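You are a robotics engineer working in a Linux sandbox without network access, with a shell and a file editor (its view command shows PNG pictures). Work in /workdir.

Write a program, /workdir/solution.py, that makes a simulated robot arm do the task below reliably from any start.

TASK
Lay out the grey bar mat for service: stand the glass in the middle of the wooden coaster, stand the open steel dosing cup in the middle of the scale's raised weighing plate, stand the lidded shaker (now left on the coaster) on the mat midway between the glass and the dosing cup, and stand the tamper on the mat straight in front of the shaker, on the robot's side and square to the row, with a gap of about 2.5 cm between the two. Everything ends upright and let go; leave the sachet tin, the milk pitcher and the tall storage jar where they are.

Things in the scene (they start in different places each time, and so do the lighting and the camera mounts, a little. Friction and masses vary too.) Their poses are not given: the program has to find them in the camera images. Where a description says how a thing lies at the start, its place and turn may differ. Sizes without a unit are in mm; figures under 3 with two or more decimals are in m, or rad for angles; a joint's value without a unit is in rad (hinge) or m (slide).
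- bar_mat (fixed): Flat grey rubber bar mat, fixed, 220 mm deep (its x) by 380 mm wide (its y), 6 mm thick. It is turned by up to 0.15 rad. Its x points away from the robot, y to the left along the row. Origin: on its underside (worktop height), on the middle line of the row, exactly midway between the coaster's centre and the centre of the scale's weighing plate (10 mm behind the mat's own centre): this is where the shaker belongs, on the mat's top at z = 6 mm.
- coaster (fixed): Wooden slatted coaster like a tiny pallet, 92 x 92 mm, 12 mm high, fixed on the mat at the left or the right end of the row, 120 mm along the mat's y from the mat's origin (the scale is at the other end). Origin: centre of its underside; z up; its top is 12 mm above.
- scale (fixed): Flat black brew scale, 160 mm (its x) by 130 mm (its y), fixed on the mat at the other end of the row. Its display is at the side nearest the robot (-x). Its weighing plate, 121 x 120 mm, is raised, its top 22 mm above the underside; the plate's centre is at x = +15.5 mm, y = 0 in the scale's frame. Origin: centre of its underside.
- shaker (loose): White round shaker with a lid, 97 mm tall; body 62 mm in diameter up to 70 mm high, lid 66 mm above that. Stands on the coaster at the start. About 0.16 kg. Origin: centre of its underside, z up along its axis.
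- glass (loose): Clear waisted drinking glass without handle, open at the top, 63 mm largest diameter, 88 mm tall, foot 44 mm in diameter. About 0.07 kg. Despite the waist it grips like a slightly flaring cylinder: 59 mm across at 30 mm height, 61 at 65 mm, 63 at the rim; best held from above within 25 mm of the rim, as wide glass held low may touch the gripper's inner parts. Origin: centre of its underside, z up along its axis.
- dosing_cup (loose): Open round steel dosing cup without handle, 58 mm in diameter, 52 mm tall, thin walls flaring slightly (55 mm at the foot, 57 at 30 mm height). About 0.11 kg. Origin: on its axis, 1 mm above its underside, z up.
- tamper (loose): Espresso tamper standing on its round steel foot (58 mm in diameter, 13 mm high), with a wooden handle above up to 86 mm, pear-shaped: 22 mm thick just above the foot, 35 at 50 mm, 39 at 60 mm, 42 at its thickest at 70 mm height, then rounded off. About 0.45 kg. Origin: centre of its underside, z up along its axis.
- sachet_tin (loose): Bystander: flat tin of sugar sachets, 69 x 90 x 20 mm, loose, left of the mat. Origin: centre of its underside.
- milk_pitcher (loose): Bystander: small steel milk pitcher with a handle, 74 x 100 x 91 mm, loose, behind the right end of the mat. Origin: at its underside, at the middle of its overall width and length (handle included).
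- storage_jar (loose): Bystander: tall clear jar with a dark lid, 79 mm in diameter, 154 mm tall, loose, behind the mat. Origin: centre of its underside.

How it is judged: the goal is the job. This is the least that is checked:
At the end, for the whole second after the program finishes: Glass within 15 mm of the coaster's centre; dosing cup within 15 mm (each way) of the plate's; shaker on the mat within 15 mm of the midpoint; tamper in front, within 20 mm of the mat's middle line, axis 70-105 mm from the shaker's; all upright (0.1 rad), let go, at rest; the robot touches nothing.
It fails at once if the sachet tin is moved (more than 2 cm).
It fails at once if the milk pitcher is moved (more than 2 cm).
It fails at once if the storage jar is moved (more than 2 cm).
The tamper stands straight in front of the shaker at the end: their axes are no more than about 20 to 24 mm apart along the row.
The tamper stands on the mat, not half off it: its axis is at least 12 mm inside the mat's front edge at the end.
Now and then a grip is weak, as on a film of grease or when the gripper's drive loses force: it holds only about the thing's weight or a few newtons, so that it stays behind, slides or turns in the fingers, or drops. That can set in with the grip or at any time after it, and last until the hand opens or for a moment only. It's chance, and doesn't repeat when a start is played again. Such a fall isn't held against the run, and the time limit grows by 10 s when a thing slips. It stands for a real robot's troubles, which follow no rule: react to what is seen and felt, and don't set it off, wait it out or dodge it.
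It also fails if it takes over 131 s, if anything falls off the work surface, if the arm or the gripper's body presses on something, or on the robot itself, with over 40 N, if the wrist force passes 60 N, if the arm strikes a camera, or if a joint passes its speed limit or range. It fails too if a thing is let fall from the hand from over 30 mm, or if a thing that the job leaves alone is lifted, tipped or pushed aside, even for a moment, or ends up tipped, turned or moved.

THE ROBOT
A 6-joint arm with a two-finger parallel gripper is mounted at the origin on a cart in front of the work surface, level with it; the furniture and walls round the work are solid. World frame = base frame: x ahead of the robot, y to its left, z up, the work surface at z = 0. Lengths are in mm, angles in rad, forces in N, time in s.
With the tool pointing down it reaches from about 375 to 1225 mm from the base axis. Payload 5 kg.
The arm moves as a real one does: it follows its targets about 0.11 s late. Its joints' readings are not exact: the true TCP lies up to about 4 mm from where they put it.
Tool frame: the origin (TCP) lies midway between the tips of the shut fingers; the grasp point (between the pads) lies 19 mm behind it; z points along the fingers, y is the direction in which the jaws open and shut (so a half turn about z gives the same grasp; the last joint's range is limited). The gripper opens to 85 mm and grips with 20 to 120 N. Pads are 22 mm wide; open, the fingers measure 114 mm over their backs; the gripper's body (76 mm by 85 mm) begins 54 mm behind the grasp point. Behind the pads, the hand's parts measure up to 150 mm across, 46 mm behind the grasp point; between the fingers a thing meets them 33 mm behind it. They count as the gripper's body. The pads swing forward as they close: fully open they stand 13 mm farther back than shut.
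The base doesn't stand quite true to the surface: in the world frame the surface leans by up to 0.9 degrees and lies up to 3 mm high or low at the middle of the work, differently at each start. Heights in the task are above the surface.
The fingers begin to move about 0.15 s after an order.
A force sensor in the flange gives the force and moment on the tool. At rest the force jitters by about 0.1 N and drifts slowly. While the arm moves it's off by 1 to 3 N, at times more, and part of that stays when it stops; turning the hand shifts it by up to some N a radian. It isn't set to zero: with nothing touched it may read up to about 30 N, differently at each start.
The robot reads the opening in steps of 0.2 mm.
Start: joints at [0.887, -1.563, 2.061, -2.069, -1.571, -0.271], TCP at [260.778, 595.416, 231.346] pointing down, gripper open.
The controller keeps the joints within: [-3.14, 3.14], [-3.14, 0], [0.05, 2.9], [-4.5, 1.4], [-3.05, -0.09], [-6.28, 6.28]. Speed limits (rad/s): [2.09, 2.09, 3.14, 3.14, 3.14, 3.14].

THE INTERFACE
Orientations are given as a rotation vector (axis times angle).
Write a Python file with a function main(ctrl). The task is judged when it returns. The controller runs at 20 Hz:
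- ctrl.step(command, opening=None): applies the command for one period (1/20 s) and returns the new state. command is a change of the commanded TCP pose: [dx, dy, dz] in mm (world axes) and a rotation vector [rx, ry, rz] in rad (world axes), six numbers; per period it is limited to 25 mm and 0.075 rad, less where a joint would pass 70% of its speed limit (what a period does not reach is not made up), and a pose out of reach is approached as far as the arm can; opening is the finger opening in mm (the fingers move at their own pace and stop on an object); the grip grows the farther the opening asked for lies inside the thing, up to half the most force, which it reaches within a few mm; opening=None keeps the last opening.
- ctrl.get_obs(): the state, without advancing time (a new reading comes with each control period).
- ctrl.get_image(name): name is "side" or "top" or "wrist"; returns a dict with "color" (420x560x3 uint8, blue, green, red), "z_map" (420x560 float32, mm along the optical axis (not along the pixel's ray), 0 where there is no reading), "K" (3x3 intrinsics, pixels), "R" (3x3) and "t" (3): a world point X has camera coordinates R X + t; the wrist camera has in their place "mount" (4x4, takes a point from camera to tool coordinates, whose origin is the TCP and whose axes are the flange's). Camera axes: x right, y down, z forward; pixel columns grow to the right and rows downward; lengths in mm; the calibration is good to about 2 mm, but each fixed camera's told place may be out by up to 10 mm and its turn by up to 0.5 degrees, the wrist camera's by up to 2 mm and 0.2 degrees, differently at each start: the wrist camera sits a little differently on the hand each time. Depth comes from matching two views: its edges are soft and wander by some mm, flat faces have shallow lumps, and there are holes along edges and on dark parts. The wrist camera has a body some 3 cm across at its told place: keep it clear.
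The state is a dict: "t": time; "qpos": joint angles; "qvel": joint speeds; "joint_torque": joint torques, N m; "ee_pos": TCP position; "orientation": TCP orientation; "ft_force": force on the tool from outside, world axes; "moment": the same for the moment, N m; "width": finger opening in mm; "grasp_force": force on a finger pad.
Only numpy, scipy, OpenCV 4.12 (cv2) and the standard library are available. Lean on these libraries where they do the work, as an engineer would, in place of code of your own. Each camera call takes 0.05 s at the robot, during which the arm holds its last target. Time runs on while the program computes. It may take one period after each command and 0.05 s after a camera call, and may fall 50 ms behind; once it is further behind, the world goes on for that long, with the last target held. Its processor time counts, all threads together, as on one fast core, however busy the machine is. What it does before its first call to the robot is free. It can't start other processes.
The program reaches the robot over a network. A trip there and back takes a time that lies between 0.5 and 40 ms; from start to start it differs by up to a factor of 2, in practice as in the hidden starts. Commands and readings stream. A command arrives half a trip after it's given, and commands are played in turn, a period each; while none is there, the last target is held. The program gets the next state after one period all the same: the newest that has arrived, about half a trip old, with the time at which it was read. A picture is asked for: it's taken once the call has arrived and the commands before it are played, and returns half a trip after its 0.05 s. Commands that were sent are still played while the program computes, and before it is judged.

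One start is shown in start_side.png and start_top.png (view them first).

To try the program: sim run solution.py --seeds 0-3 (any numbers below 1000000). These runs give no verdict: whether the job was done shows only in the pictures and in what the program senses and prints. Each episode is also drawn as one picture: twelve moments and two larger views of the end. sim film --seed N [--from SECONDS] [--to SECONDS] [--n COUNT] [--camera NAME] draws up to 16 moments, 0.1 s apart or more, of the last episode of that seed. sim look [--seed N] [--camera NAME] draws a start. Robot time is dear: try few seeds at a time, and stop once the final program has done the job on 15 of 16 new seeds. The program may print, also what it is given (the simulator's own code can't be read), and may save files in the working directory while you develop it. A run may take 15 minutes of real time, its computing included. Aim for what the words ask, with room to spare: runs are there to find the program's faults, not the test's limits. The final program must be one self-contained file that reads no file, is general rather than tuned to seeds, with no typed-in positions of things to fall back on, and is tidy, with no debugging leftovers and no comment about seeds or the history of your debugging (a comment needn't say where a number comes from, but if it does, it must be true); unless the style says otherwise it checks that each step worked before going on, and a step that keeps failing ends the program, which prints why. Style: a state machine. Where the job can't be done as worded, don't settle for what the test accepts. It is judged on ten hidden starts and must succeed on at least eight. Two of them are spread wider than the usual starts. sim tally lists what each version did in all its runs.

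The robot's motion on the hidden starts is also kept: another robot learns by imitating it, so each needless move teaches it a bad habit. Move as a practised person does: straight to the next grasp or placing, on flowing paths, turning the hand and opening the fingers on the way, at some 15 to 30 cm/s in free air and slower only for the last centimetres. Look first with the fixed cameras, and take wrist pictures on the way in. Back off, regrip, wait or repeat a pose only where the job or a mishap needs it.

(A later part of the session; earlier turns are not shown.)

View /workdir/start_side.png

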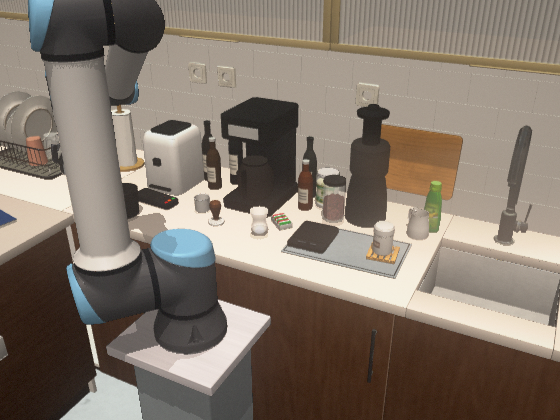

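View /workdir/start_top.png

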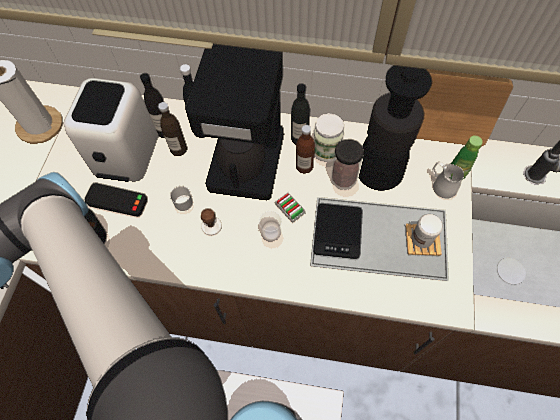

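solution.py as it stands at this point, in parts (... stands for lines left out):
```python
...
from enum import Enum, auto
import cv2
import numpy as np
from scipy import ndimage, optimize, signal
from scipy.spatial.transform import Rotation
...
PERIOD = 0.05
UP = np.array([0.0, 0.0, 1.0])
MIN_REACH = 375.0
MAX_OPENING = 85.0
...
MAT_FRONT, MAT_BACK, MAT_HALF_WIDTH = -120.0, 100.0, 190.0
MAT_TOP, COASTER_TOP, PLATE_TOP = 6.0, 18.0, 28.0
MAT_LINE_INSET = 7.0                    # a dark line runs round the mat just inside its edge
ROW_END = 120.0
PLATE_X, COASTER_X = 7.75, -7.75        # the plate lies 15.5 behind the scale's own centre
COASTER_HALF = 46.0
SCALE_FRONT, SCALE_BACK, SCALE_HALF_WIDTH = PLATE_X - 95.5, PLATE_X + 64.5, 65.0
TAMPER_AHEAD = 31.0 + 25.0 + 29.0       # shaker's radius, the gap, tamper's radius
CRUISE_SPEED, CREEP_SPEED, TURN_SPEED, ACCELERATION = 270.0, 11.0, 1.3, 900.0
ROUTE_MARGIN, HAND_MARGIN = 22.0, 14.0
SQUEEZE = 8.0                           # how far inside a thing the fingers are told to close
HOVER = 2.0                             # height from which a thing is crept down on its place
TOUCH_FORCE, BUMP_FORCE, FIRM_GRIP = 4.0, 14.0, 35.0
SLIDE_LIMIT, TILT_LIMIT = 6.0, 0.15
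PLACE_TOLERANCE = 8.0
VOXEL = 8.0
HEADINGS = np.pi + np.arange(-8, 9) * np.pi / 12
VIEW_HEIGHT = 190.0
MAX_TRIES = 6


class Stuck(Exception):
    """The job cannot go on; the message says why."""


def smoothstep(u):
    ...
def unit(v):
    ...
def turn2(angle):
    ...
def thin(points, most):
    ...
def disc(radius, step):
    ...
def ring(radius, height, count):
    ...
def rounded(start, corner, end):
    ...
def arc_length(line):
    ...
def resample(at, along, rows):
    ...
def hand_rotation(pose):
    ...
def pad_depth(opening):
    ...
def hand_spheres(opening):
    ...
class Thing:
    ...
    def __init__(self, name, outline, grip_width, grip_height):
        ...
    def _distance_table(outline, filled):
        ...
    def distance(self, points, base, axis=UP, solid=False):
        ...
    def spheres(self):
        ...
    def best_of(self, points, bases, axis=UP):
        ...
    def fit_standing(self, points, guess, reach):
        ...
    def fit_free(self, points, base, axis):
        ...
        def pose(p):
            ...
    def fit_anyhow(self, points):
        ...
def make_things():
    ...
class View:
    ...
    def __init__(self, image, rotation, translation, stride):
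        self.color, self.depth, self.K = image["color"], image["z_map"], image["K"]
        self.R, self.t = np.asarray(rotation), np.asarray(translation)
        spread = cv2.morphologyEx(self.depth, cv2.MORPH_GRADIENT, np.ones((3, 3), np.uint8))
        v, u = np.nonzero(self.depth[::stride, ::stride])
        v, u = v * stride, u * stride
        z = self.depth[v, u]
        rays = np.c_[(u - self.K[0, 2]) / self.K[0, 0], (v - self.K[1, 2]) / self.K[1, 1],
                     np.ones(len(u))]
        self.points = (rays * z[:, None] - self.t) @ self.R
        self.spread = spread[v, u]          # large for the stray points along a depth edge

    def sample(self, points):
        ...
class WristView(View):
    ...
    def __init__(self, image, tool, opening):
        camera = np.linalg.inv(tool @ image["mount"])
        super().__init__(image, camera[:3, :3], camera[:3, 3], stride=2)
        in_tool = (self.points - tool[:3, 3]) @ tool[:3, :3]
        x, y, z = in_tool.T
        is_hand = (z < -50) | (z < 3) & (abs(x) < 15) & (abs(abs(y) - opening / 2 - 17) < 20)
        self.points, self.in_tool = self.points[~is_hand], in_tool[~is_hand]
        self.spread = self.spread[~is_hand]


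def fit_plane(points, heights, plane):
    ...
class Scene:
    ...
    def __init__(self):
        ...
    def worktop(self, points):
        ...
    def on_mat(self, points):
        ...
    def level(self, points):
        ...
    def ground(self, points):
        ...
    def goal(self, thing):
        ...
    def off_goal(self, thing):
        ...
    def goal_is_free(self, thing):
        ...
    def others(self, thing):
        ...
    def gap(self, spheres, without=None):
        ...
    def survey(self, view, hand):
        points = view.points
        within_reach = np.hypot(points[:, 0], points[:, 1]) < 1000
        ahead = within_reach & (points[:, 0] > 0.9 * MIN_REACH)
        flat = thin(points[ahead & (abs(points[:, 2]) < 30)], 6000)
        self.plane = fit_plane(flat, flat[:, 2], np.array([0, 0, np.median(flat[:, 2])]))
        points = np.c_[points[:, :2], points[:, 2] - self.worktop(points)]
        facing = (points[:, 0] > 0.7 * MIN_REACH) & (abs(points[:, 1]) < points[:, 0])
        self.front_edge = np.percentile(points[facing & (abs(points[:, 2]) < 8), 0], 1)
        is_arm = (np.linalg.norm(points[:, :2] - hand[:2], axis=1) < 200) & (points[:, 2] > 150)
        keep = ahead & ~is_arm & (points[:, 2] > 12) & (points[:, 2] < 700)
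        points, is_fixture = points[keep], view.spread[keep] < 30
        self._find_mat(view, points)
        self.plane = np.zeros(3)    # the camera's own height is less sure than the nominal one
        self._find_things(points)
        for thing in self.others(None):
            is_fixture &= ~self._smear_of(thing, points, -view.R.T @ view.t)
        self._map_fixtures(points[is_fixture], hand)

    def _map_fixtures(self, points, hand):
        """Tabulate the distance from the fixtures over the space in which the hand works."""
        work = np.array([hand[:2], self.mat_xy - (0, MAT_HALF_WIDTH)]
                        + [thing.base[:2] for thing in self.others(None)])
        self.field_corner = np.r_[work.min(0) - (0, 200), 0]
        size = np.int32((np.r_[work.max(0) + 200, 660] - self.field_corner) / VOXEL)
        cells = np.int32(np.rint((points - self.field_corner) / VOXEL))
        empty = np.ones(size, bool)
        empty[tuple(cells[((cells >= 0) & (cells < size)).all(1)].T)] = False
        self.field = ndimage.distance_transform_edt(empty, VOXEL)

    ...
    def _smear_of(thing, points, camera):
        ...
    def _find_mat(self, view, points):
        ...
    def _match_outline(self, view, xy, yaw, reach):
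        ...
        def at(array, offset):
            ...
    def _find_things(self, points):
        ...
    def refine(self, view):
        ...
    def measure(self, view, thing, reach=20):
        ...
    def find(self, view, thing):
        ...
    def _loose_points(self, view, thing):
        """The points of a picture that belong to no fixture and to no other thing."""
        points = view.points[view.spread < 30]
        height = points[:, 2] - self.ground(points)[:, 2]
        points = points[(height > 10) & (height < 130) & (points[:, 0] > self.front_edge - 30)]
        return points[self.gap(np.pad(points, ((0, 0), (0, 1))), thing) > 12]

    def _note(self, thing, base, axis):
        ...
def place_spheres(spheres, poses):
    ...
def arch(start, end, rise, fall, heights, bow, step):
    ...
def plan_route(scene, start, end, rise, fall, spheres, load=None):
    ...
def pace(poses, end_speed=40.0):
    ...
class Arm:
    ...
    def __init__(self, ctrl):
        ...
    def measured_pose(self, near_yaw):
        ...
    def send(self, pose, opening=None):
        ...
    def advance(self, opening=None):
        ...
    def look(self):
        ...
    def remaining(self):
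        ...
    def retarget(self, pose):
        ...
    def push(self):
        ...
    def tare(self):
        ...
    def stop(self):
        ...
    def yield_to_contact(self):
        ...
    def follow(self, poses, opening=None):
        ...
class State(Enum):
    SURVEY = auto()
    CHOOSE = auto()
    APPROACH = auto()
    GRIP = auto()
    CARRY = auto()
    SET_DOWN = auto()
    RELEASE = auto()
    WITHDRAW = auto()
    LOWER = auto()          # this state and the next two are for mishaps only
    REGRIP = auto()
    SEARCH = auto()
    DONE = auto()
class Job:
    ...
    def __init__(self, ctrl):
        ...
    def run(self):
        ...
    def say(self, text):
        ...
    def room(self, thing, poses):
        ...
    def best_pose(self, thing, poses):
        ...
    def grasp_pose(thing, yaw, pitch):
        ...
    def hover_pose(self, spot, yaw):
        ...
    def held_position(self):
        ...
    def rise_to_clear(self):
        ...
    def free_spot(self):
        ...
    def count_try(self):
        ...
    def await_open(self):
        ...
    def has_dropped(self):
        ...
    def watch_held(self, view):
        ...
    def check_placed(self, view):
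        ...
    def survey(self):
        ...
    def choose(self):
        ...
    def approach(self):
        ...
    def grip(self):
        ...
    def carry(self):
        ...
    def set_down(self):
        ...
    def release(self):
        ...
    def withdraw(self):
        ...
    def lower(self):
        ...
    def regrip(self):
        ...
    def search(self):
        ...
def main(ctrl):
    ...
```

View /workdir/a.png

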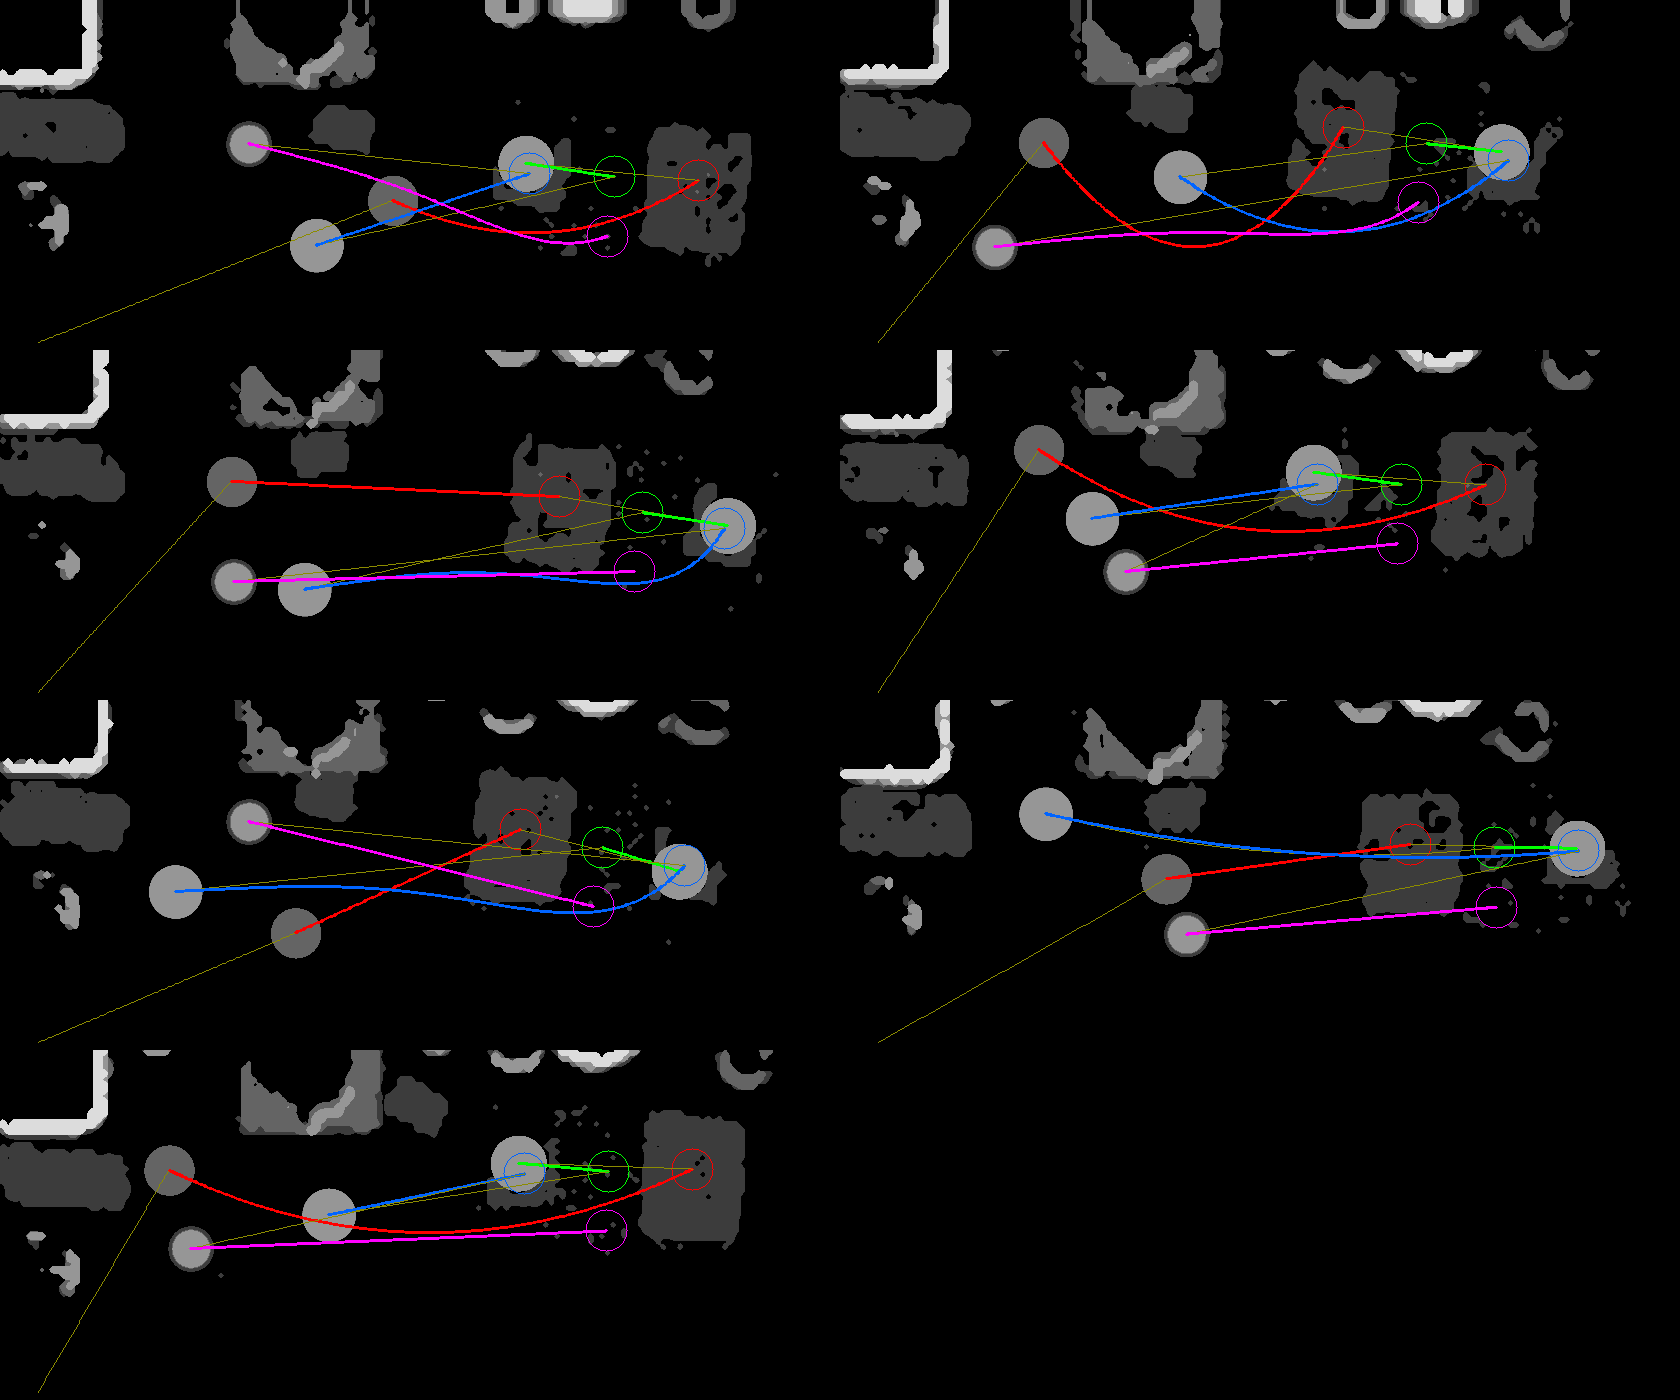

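```bash
cd /workdir; cat > ed.py <<'E'
s=open('solution.py').read()
def rep(a,b):
    global s
    assert s.count(a)==1,(s.count(a),a)
    s=s.replace(a,b)
def between(a,b,new):
    global s
    i=s.index(a);j=s.index(b,i) if b else len(s)
    s=s[:i]+new+s[j:]
def save(): open('solution.py','w').write(s)
E
python3 - <<'E'
from ed import *
rep('''        spread = cv2.morphologyEx(self.depth, cv2.MORPH_GRADIENT, np.ones((3, 3), np.uint8))
''','''        square = np.ones((3, 3), np.uint8)
        spread = (cv2.dilate(self.depth, square)
                  - cv2.erode(np.where(self.depth > 0, self.depth, np.float32(1e4)), square))
''')
rep("view.spread[keep] < 30","view.spread[keep] < 45")
rep('''        empty = np.ones(size, bool)
        empty[tuple(cells[((cells >= 0) & (cells < size)).all(1)].T)] = False
        self.field = ndimage.distance_transform_edt(empty, VOXEL)
''','''        taken = np.zeros(size, bool)
        taken[tuple(cells[((cells >= 0) & (cells < size)).all(1)].T)] = True
        standing = taken[..., int(OVERHEAD / VOXEL)::-1]    # what stands is solid down to the worktop
        standing[:] = np.logical_or.accumulate(standing, axis=2)
        self.field = ndimage.distance_transform_edt(~taken, VOXEL)
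''')
rep("VIEW_HEIGHT = 190.0\n","OVERHEAD = 420.0                        # what is seen above this height hangs on the wall\nVIEW_HEIGHT = 190.0\n")
save()
E
OMP_NUM_THREADS=1 python3 t4.py 0 8 | cut -c1-100
```

View /workdir/a.png

```text
d/r_35126.pkl survey 0.21 350.0
  dosing cup plan 0.00 0.01  top 231  lift 65 gap 21 room 23 yaw 3.14 3.14 len 513/438 T 2.7 2.5
  shaker     plan 0.00 0.00  top 138  lift 57 gap 27 room 31 yaw 3.14 3.14 len 185/128 T 1.8 1.3
  glass      plan 0.00 0.00  top 128  lift 56 gap 26 room 22 yaw 3.14 3.14 len 376/322 T 2.5 2.0
  tamper     plan 0.00 0.01  top 130  lift 47 gap 23 room 29 yaw 3.14 3.14 len 592/530 T 2.5 2.8
d/r_38416.pkl survey 0.17 349.0
  dosing cup plan 0.00 0.08  top 231  lift 66 gap 26 room 23 yaw 3.14 3.14 len 611/431 T 2.2 2.9
  shaker     plan 0.00 0.00  top 137  lift 57 gap 24 room 33 yaw 3.14 3.14 len 166/108 T 1.8 1.2
  glass      plan 0.00 0.02  top 128  lift 57 gap 23 room 23 yaw 3.14 3.14 len 567/471 T 2.2 2.7
  tamper     plan 0.00 0.01  top 131  lift 47 gap 22 room 29 yaw 3.14 3.14 len 669/609 T 3.7 3.1
d/r_42055.pkl survey 0.18 363.0
  dosing cup plan 0.00 0.00  top 231  lift 65 gap 24 room 23 yaw 3.14 3.14 len 524/470 T 2.3 2.5
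  shaker     plan 0.00 0.00  top 138  lift 57 gap 26 room 33 yaw 3.14 3.14 len 181/124 T 1.8 1.3
  glass      plan 0.00 0.02  top 128  lift 57 gap 20 room 23 yaw 3.14 3.14 len 686/607 T 2.8 3.1
  tamper     plan 0.00 0.01  top 131  lift 65 gap 23 room 29 yaw 3.14 3.14 len 641/573 T 3.5 3.0
d/r_43163.pkl survey 0.18 356.0
  dosing cup plan 0.00 0.15  top 231  lift 115 gap 20 room 22 yaw 3.14 3.14 len 783/641 T 2.3 3.5
  shaker     plan 0.00 0.00  top 138  lift 57 gap 23 room 31 yaw 3.14 3.14 len 184/128 T 1.8 1.3
  glass      plan 0.00 0.00  top 128  lift 56 gap 26 room 22 yaw 3.14 3.14 len 380/326 T 2.5 2.0
  tamper     plan 0.00 0.00  top 129  lift 47 gap 22 room 29 yaw 3.14 3.14 len 444/390 T 2.0 2.2
d/r_47480.pkl survey 0.18 363.0
  dosing cup plan 0.01 0.00  top 231  lift 65 gap 27 room 23 yaw 3.14 3.14 len 408/354 T 2.4 2.1
  shaker     plan 0.00 0.00  top 137  lift 57 gap 24 room 33 yaw 3.14 3.14 len 173/115 T 1.8 1.2
  glass      plan 0.00 0.02  top 129  lift 58 gap 21 room 23 yaw 3.14 3.14 len 804/729 T 3.2 3.6
  tamper     plan 0.00 0.01  top 131  lift 65 gap 22 room 29 yaw 3.14 3.14 len 575/507 T 3.2 2.8
d/r_63080.pkl survey 0.17 357.0
  dosing cup plan 0.01 0.00  top 231  lift 65 gap 27 room 23 yaw 3.14 3.14 len 408/354 T 2.5 2.1
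  shaker     plan 0.00 0.00  top 137  lift 57 gap 24 room 31 yaw 3.14 3.14 len 175/118 T 1.8 1.2
  glass      plan 0.00 0.18  top 129  lift 140 gap 23 room 22 yaw 3.14 3.14 len 895/764 T 3.3 3.9
  tamper     plan 0.00 0.01  top 131  lift 65 gap 22 room 29 yaw 3.14 3.14 len 512/445 T 3.0 2.5
d/r_88118.pkl survey 0.17 356.0
  dosing cup plan 0.00 0.16  top 231  lift 115 gap 23 room 23 yaw 2.88 3.14 len 886/749 T 2.1 3.9
  shaker     plan 0.00 0.00  top 138  lift 57 gap 24 room 31 yaw 3.14 3.14 len 186/130 T 1.9 1.3
  glass      plan 0.00 0.00  top 128  lift 56 gap 26 room 22 yaw 3.14 3.14 len 340/286 T 2.4 1.9
  tamper     plan 0.00 0.00  top 131  lift 47 gap 23 room 29 yaw 3.14 3.14 len 648/594 T 2.8 3.0
```

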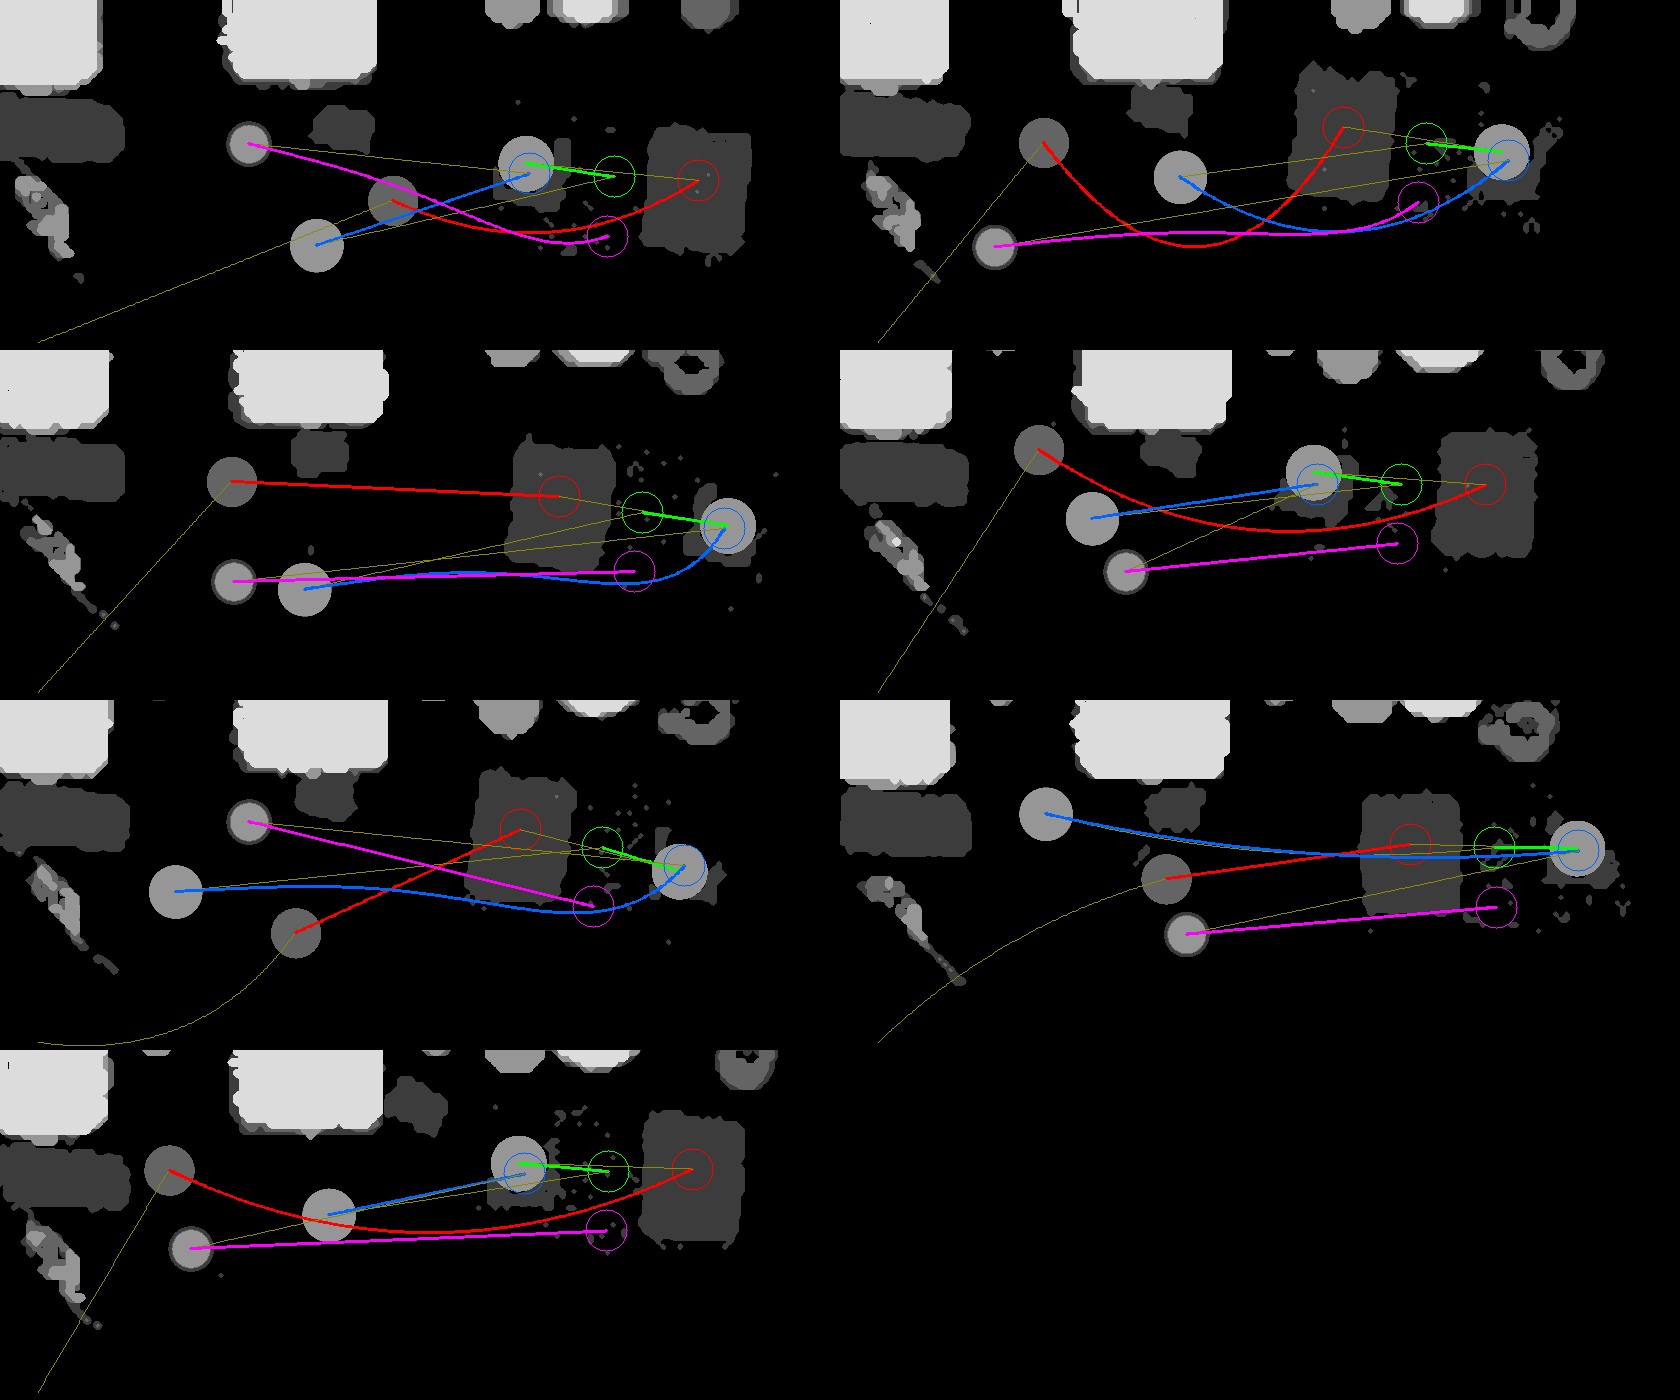

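```bash
cd /workdir; python3 - <<'E'
from ed import *
between("        square = np.ones((3, 3), np.uint8)\n","        v, u = np.nonzero","""        square = np.ones((3, 3), np.uint8)
        nearest = cv2.erode(np.where(self.depth > 0, self.depth, np.float32(1e4)), square)
        sound = ((cv2.dilate(self.depth, square) - nearest < 45)
                 & (self.depth - cv2.erode(nearest, square, iterations=3) < 150))
""")
rep("self.spread = spread[v, u]          # large for the stray points along a depth edge","self.sound = sound[v, u]            # not one of the stray points along a depth edge")
rep("self.spread = self.spread[~is_hand]","self.sound = self.sound[~is_hand]")
rep("view.spread[keep] < 45","view.sound[keep]")
rep("view.points[view.spread < 30]","view.points[view.sound]")
save()
E
OMP_NUM_THREADS=1 python3 t4.py 0 8 | grep cup
```

View /workdir/a.png

```text
  dosing cup plan 0.00 0.01  top 231  lift 65 gap 21 room 23 yaw 3.14 3.14 len 513/438 T 2.7 2.5
  dosing cup plan 0.00 0.08  top 231  lift 66 gap 26 room 23 yaw 3.14 3.14 len 611/431 T 2.2 2.9
  dosing cup plan 0.00 0.00  top 231  lift 65 gap 24 room 23 yaw 3.14 3.14 len 524/470 T 2.3 2.5
  dosing cup plan 0.00 0.15  top 231  lift 115 gap 20 room 22 yaw 3.14 3.14 len 783/641 T 2.3 3.5
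  dosing cup plan 0.01 0.00  top 231  lift 65 gap 27 room 23 yaw 3.14 3.14 len 408/354 T 2.4 2.1
  dosing cup plan 0.01 0.00  top 231  lift 65 gap 27 room 23 yaw 3.14 3.14 len 408/354 T 2.5 2.1
  dosing cup plan 0.00 0.15  top 231  lift 115 gap 23 room 23 yaw 2.88 3.14 len 886/749 T 2.1 3.9
```

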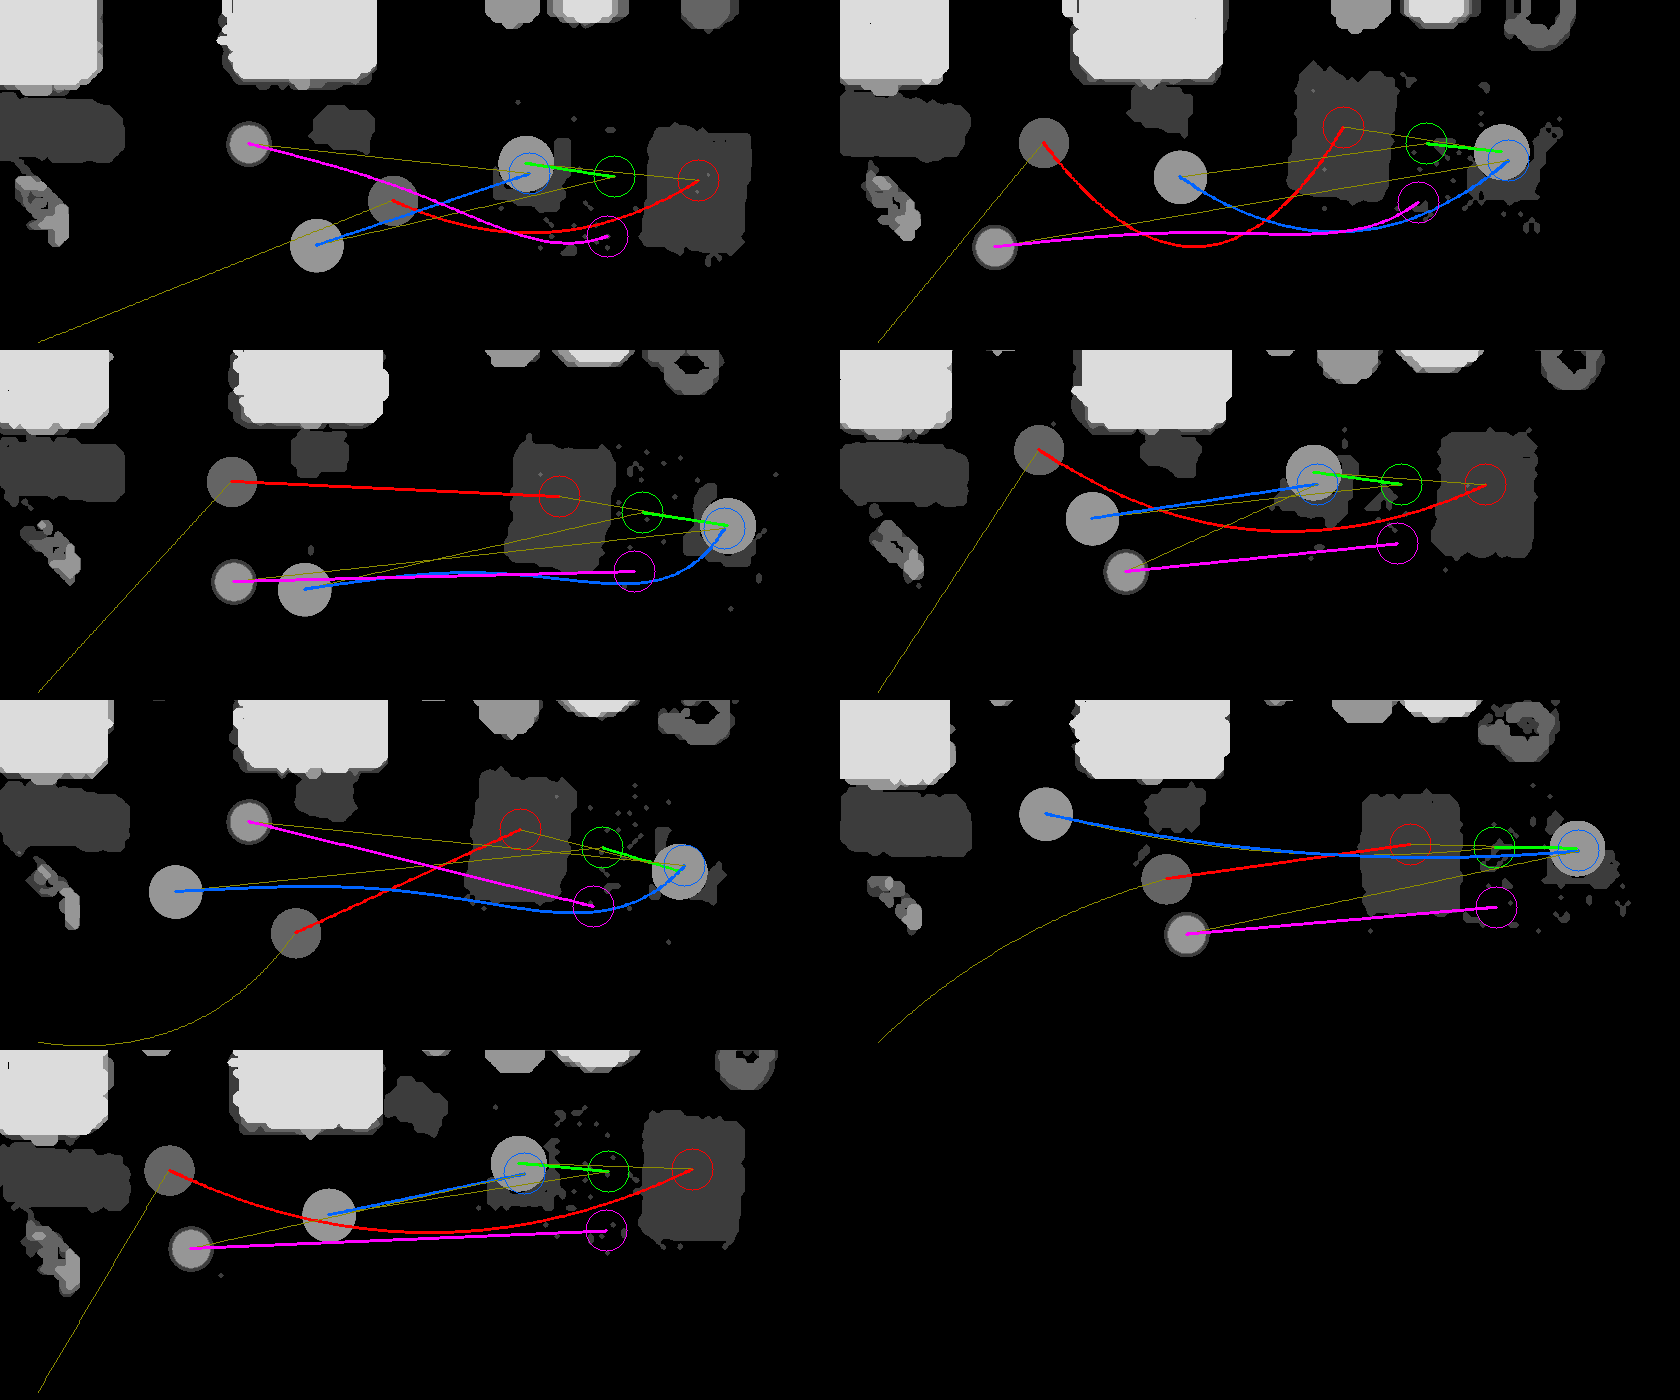

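```bash
cd /workdir; cat > t5.py <<'E'
import pickle,numpy as np
import solution as S
class C:
    def __init__(s,o):s.o=o
    def get_obs(s):return s.o
for k in(47480,63080):
    r=pickle.load(open('d/r_%d.pkl'%k,'rb'));n,a,im,b=r['pics'][0];J=S.Job(C(a));sc=J.scene;arm=J.arm
    sc.survey(S.View(im,im['R'],im['t'],1),a['ee_pos']);J.choose()
    P,c=S.arch(arm.pose,J.grasp,0,44,(231,157,83),np.zeros(160),20);sp=S.place_spheres(S.hand_spheres(85),P);g=sc.gap(sp)
    for p,x,s in zip(P,g,sp):
        if x.min()<24:print(p.round(1),x.argmin(),x.min().round(),s[x.argmin()].round())
E
python3 t5.py
```

```text
  0.0 s     choose dosing cup [417.39 227.68  14.     3.14   0.  ] room 54
[320.2 455.8 174.8   1.8   0. ] 16 18.0 [320. 456. 485.  52.]
[326.9 440.2 168.5   1.9   0. ] 16 9.0 [327. 440. 479.  52.]
[333.5 424.7 162.3   2.    0. ] 16 2.0 [333. 425. 472.  52.]
[340.1 409.2 156.1   2.1   0. ] 16 -2.0 [340. 409. 466.  52.]
[346.7 393.7 149.8   2.2   0. ] 16 1.0 [347. 394. 460.  52.]
[353.3 378.1 143.6   2.3   0. ] 16 8.0 [353. 378. 454.  52.]
[359.9 362.6 137.3   2.4   0. ] 16 20.0 [360. 363. 447.  52.]
[417.4 227.7  50.    3.1   0. ] 0 18.0 [417. 277.  73.  11.]
[417.4 227.7  32.    3.1   0. ] 0 10.0 [417. 277.  55.  11.]
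[417.4 227.7  14.    3.1   0. ] 1 9.0 [417. 277.  57.  12.]
  0.0 s     choose dosing cup [494.47 184.23  14.     3.14   0.  ] room 20
[339.2 457.5 181.4   1.7   0. ] 16 18.0 [339. 457. 491.  52.]
[347.9 442.1 175.8   1.8   0. ] 16 11.0 [348. 442. 486.  52.]
[356.6 426.8 170.3   1.9   0. ] 16 9.0 [357. 427. 480.  52.]
[365.3 411.5 164.8   2.    0. ] 16 12.0 [365. 411. 475.  52.]
[374.  396.1 159.3   2.1   0. ] 16 20.0 [374. 396. 469.  52.]
[494.5 184.2  51.    3.1   0. ] 0 19.0 [494. 234.  74.  11.]
[494.5 184.2  32.5   3.1   0. ] 0 10.0 [494. 234.  55.  11.]
[494.5 184.2  14.    3.1   0. ] 1 9.0 [494. 234.  57.  12.]
```

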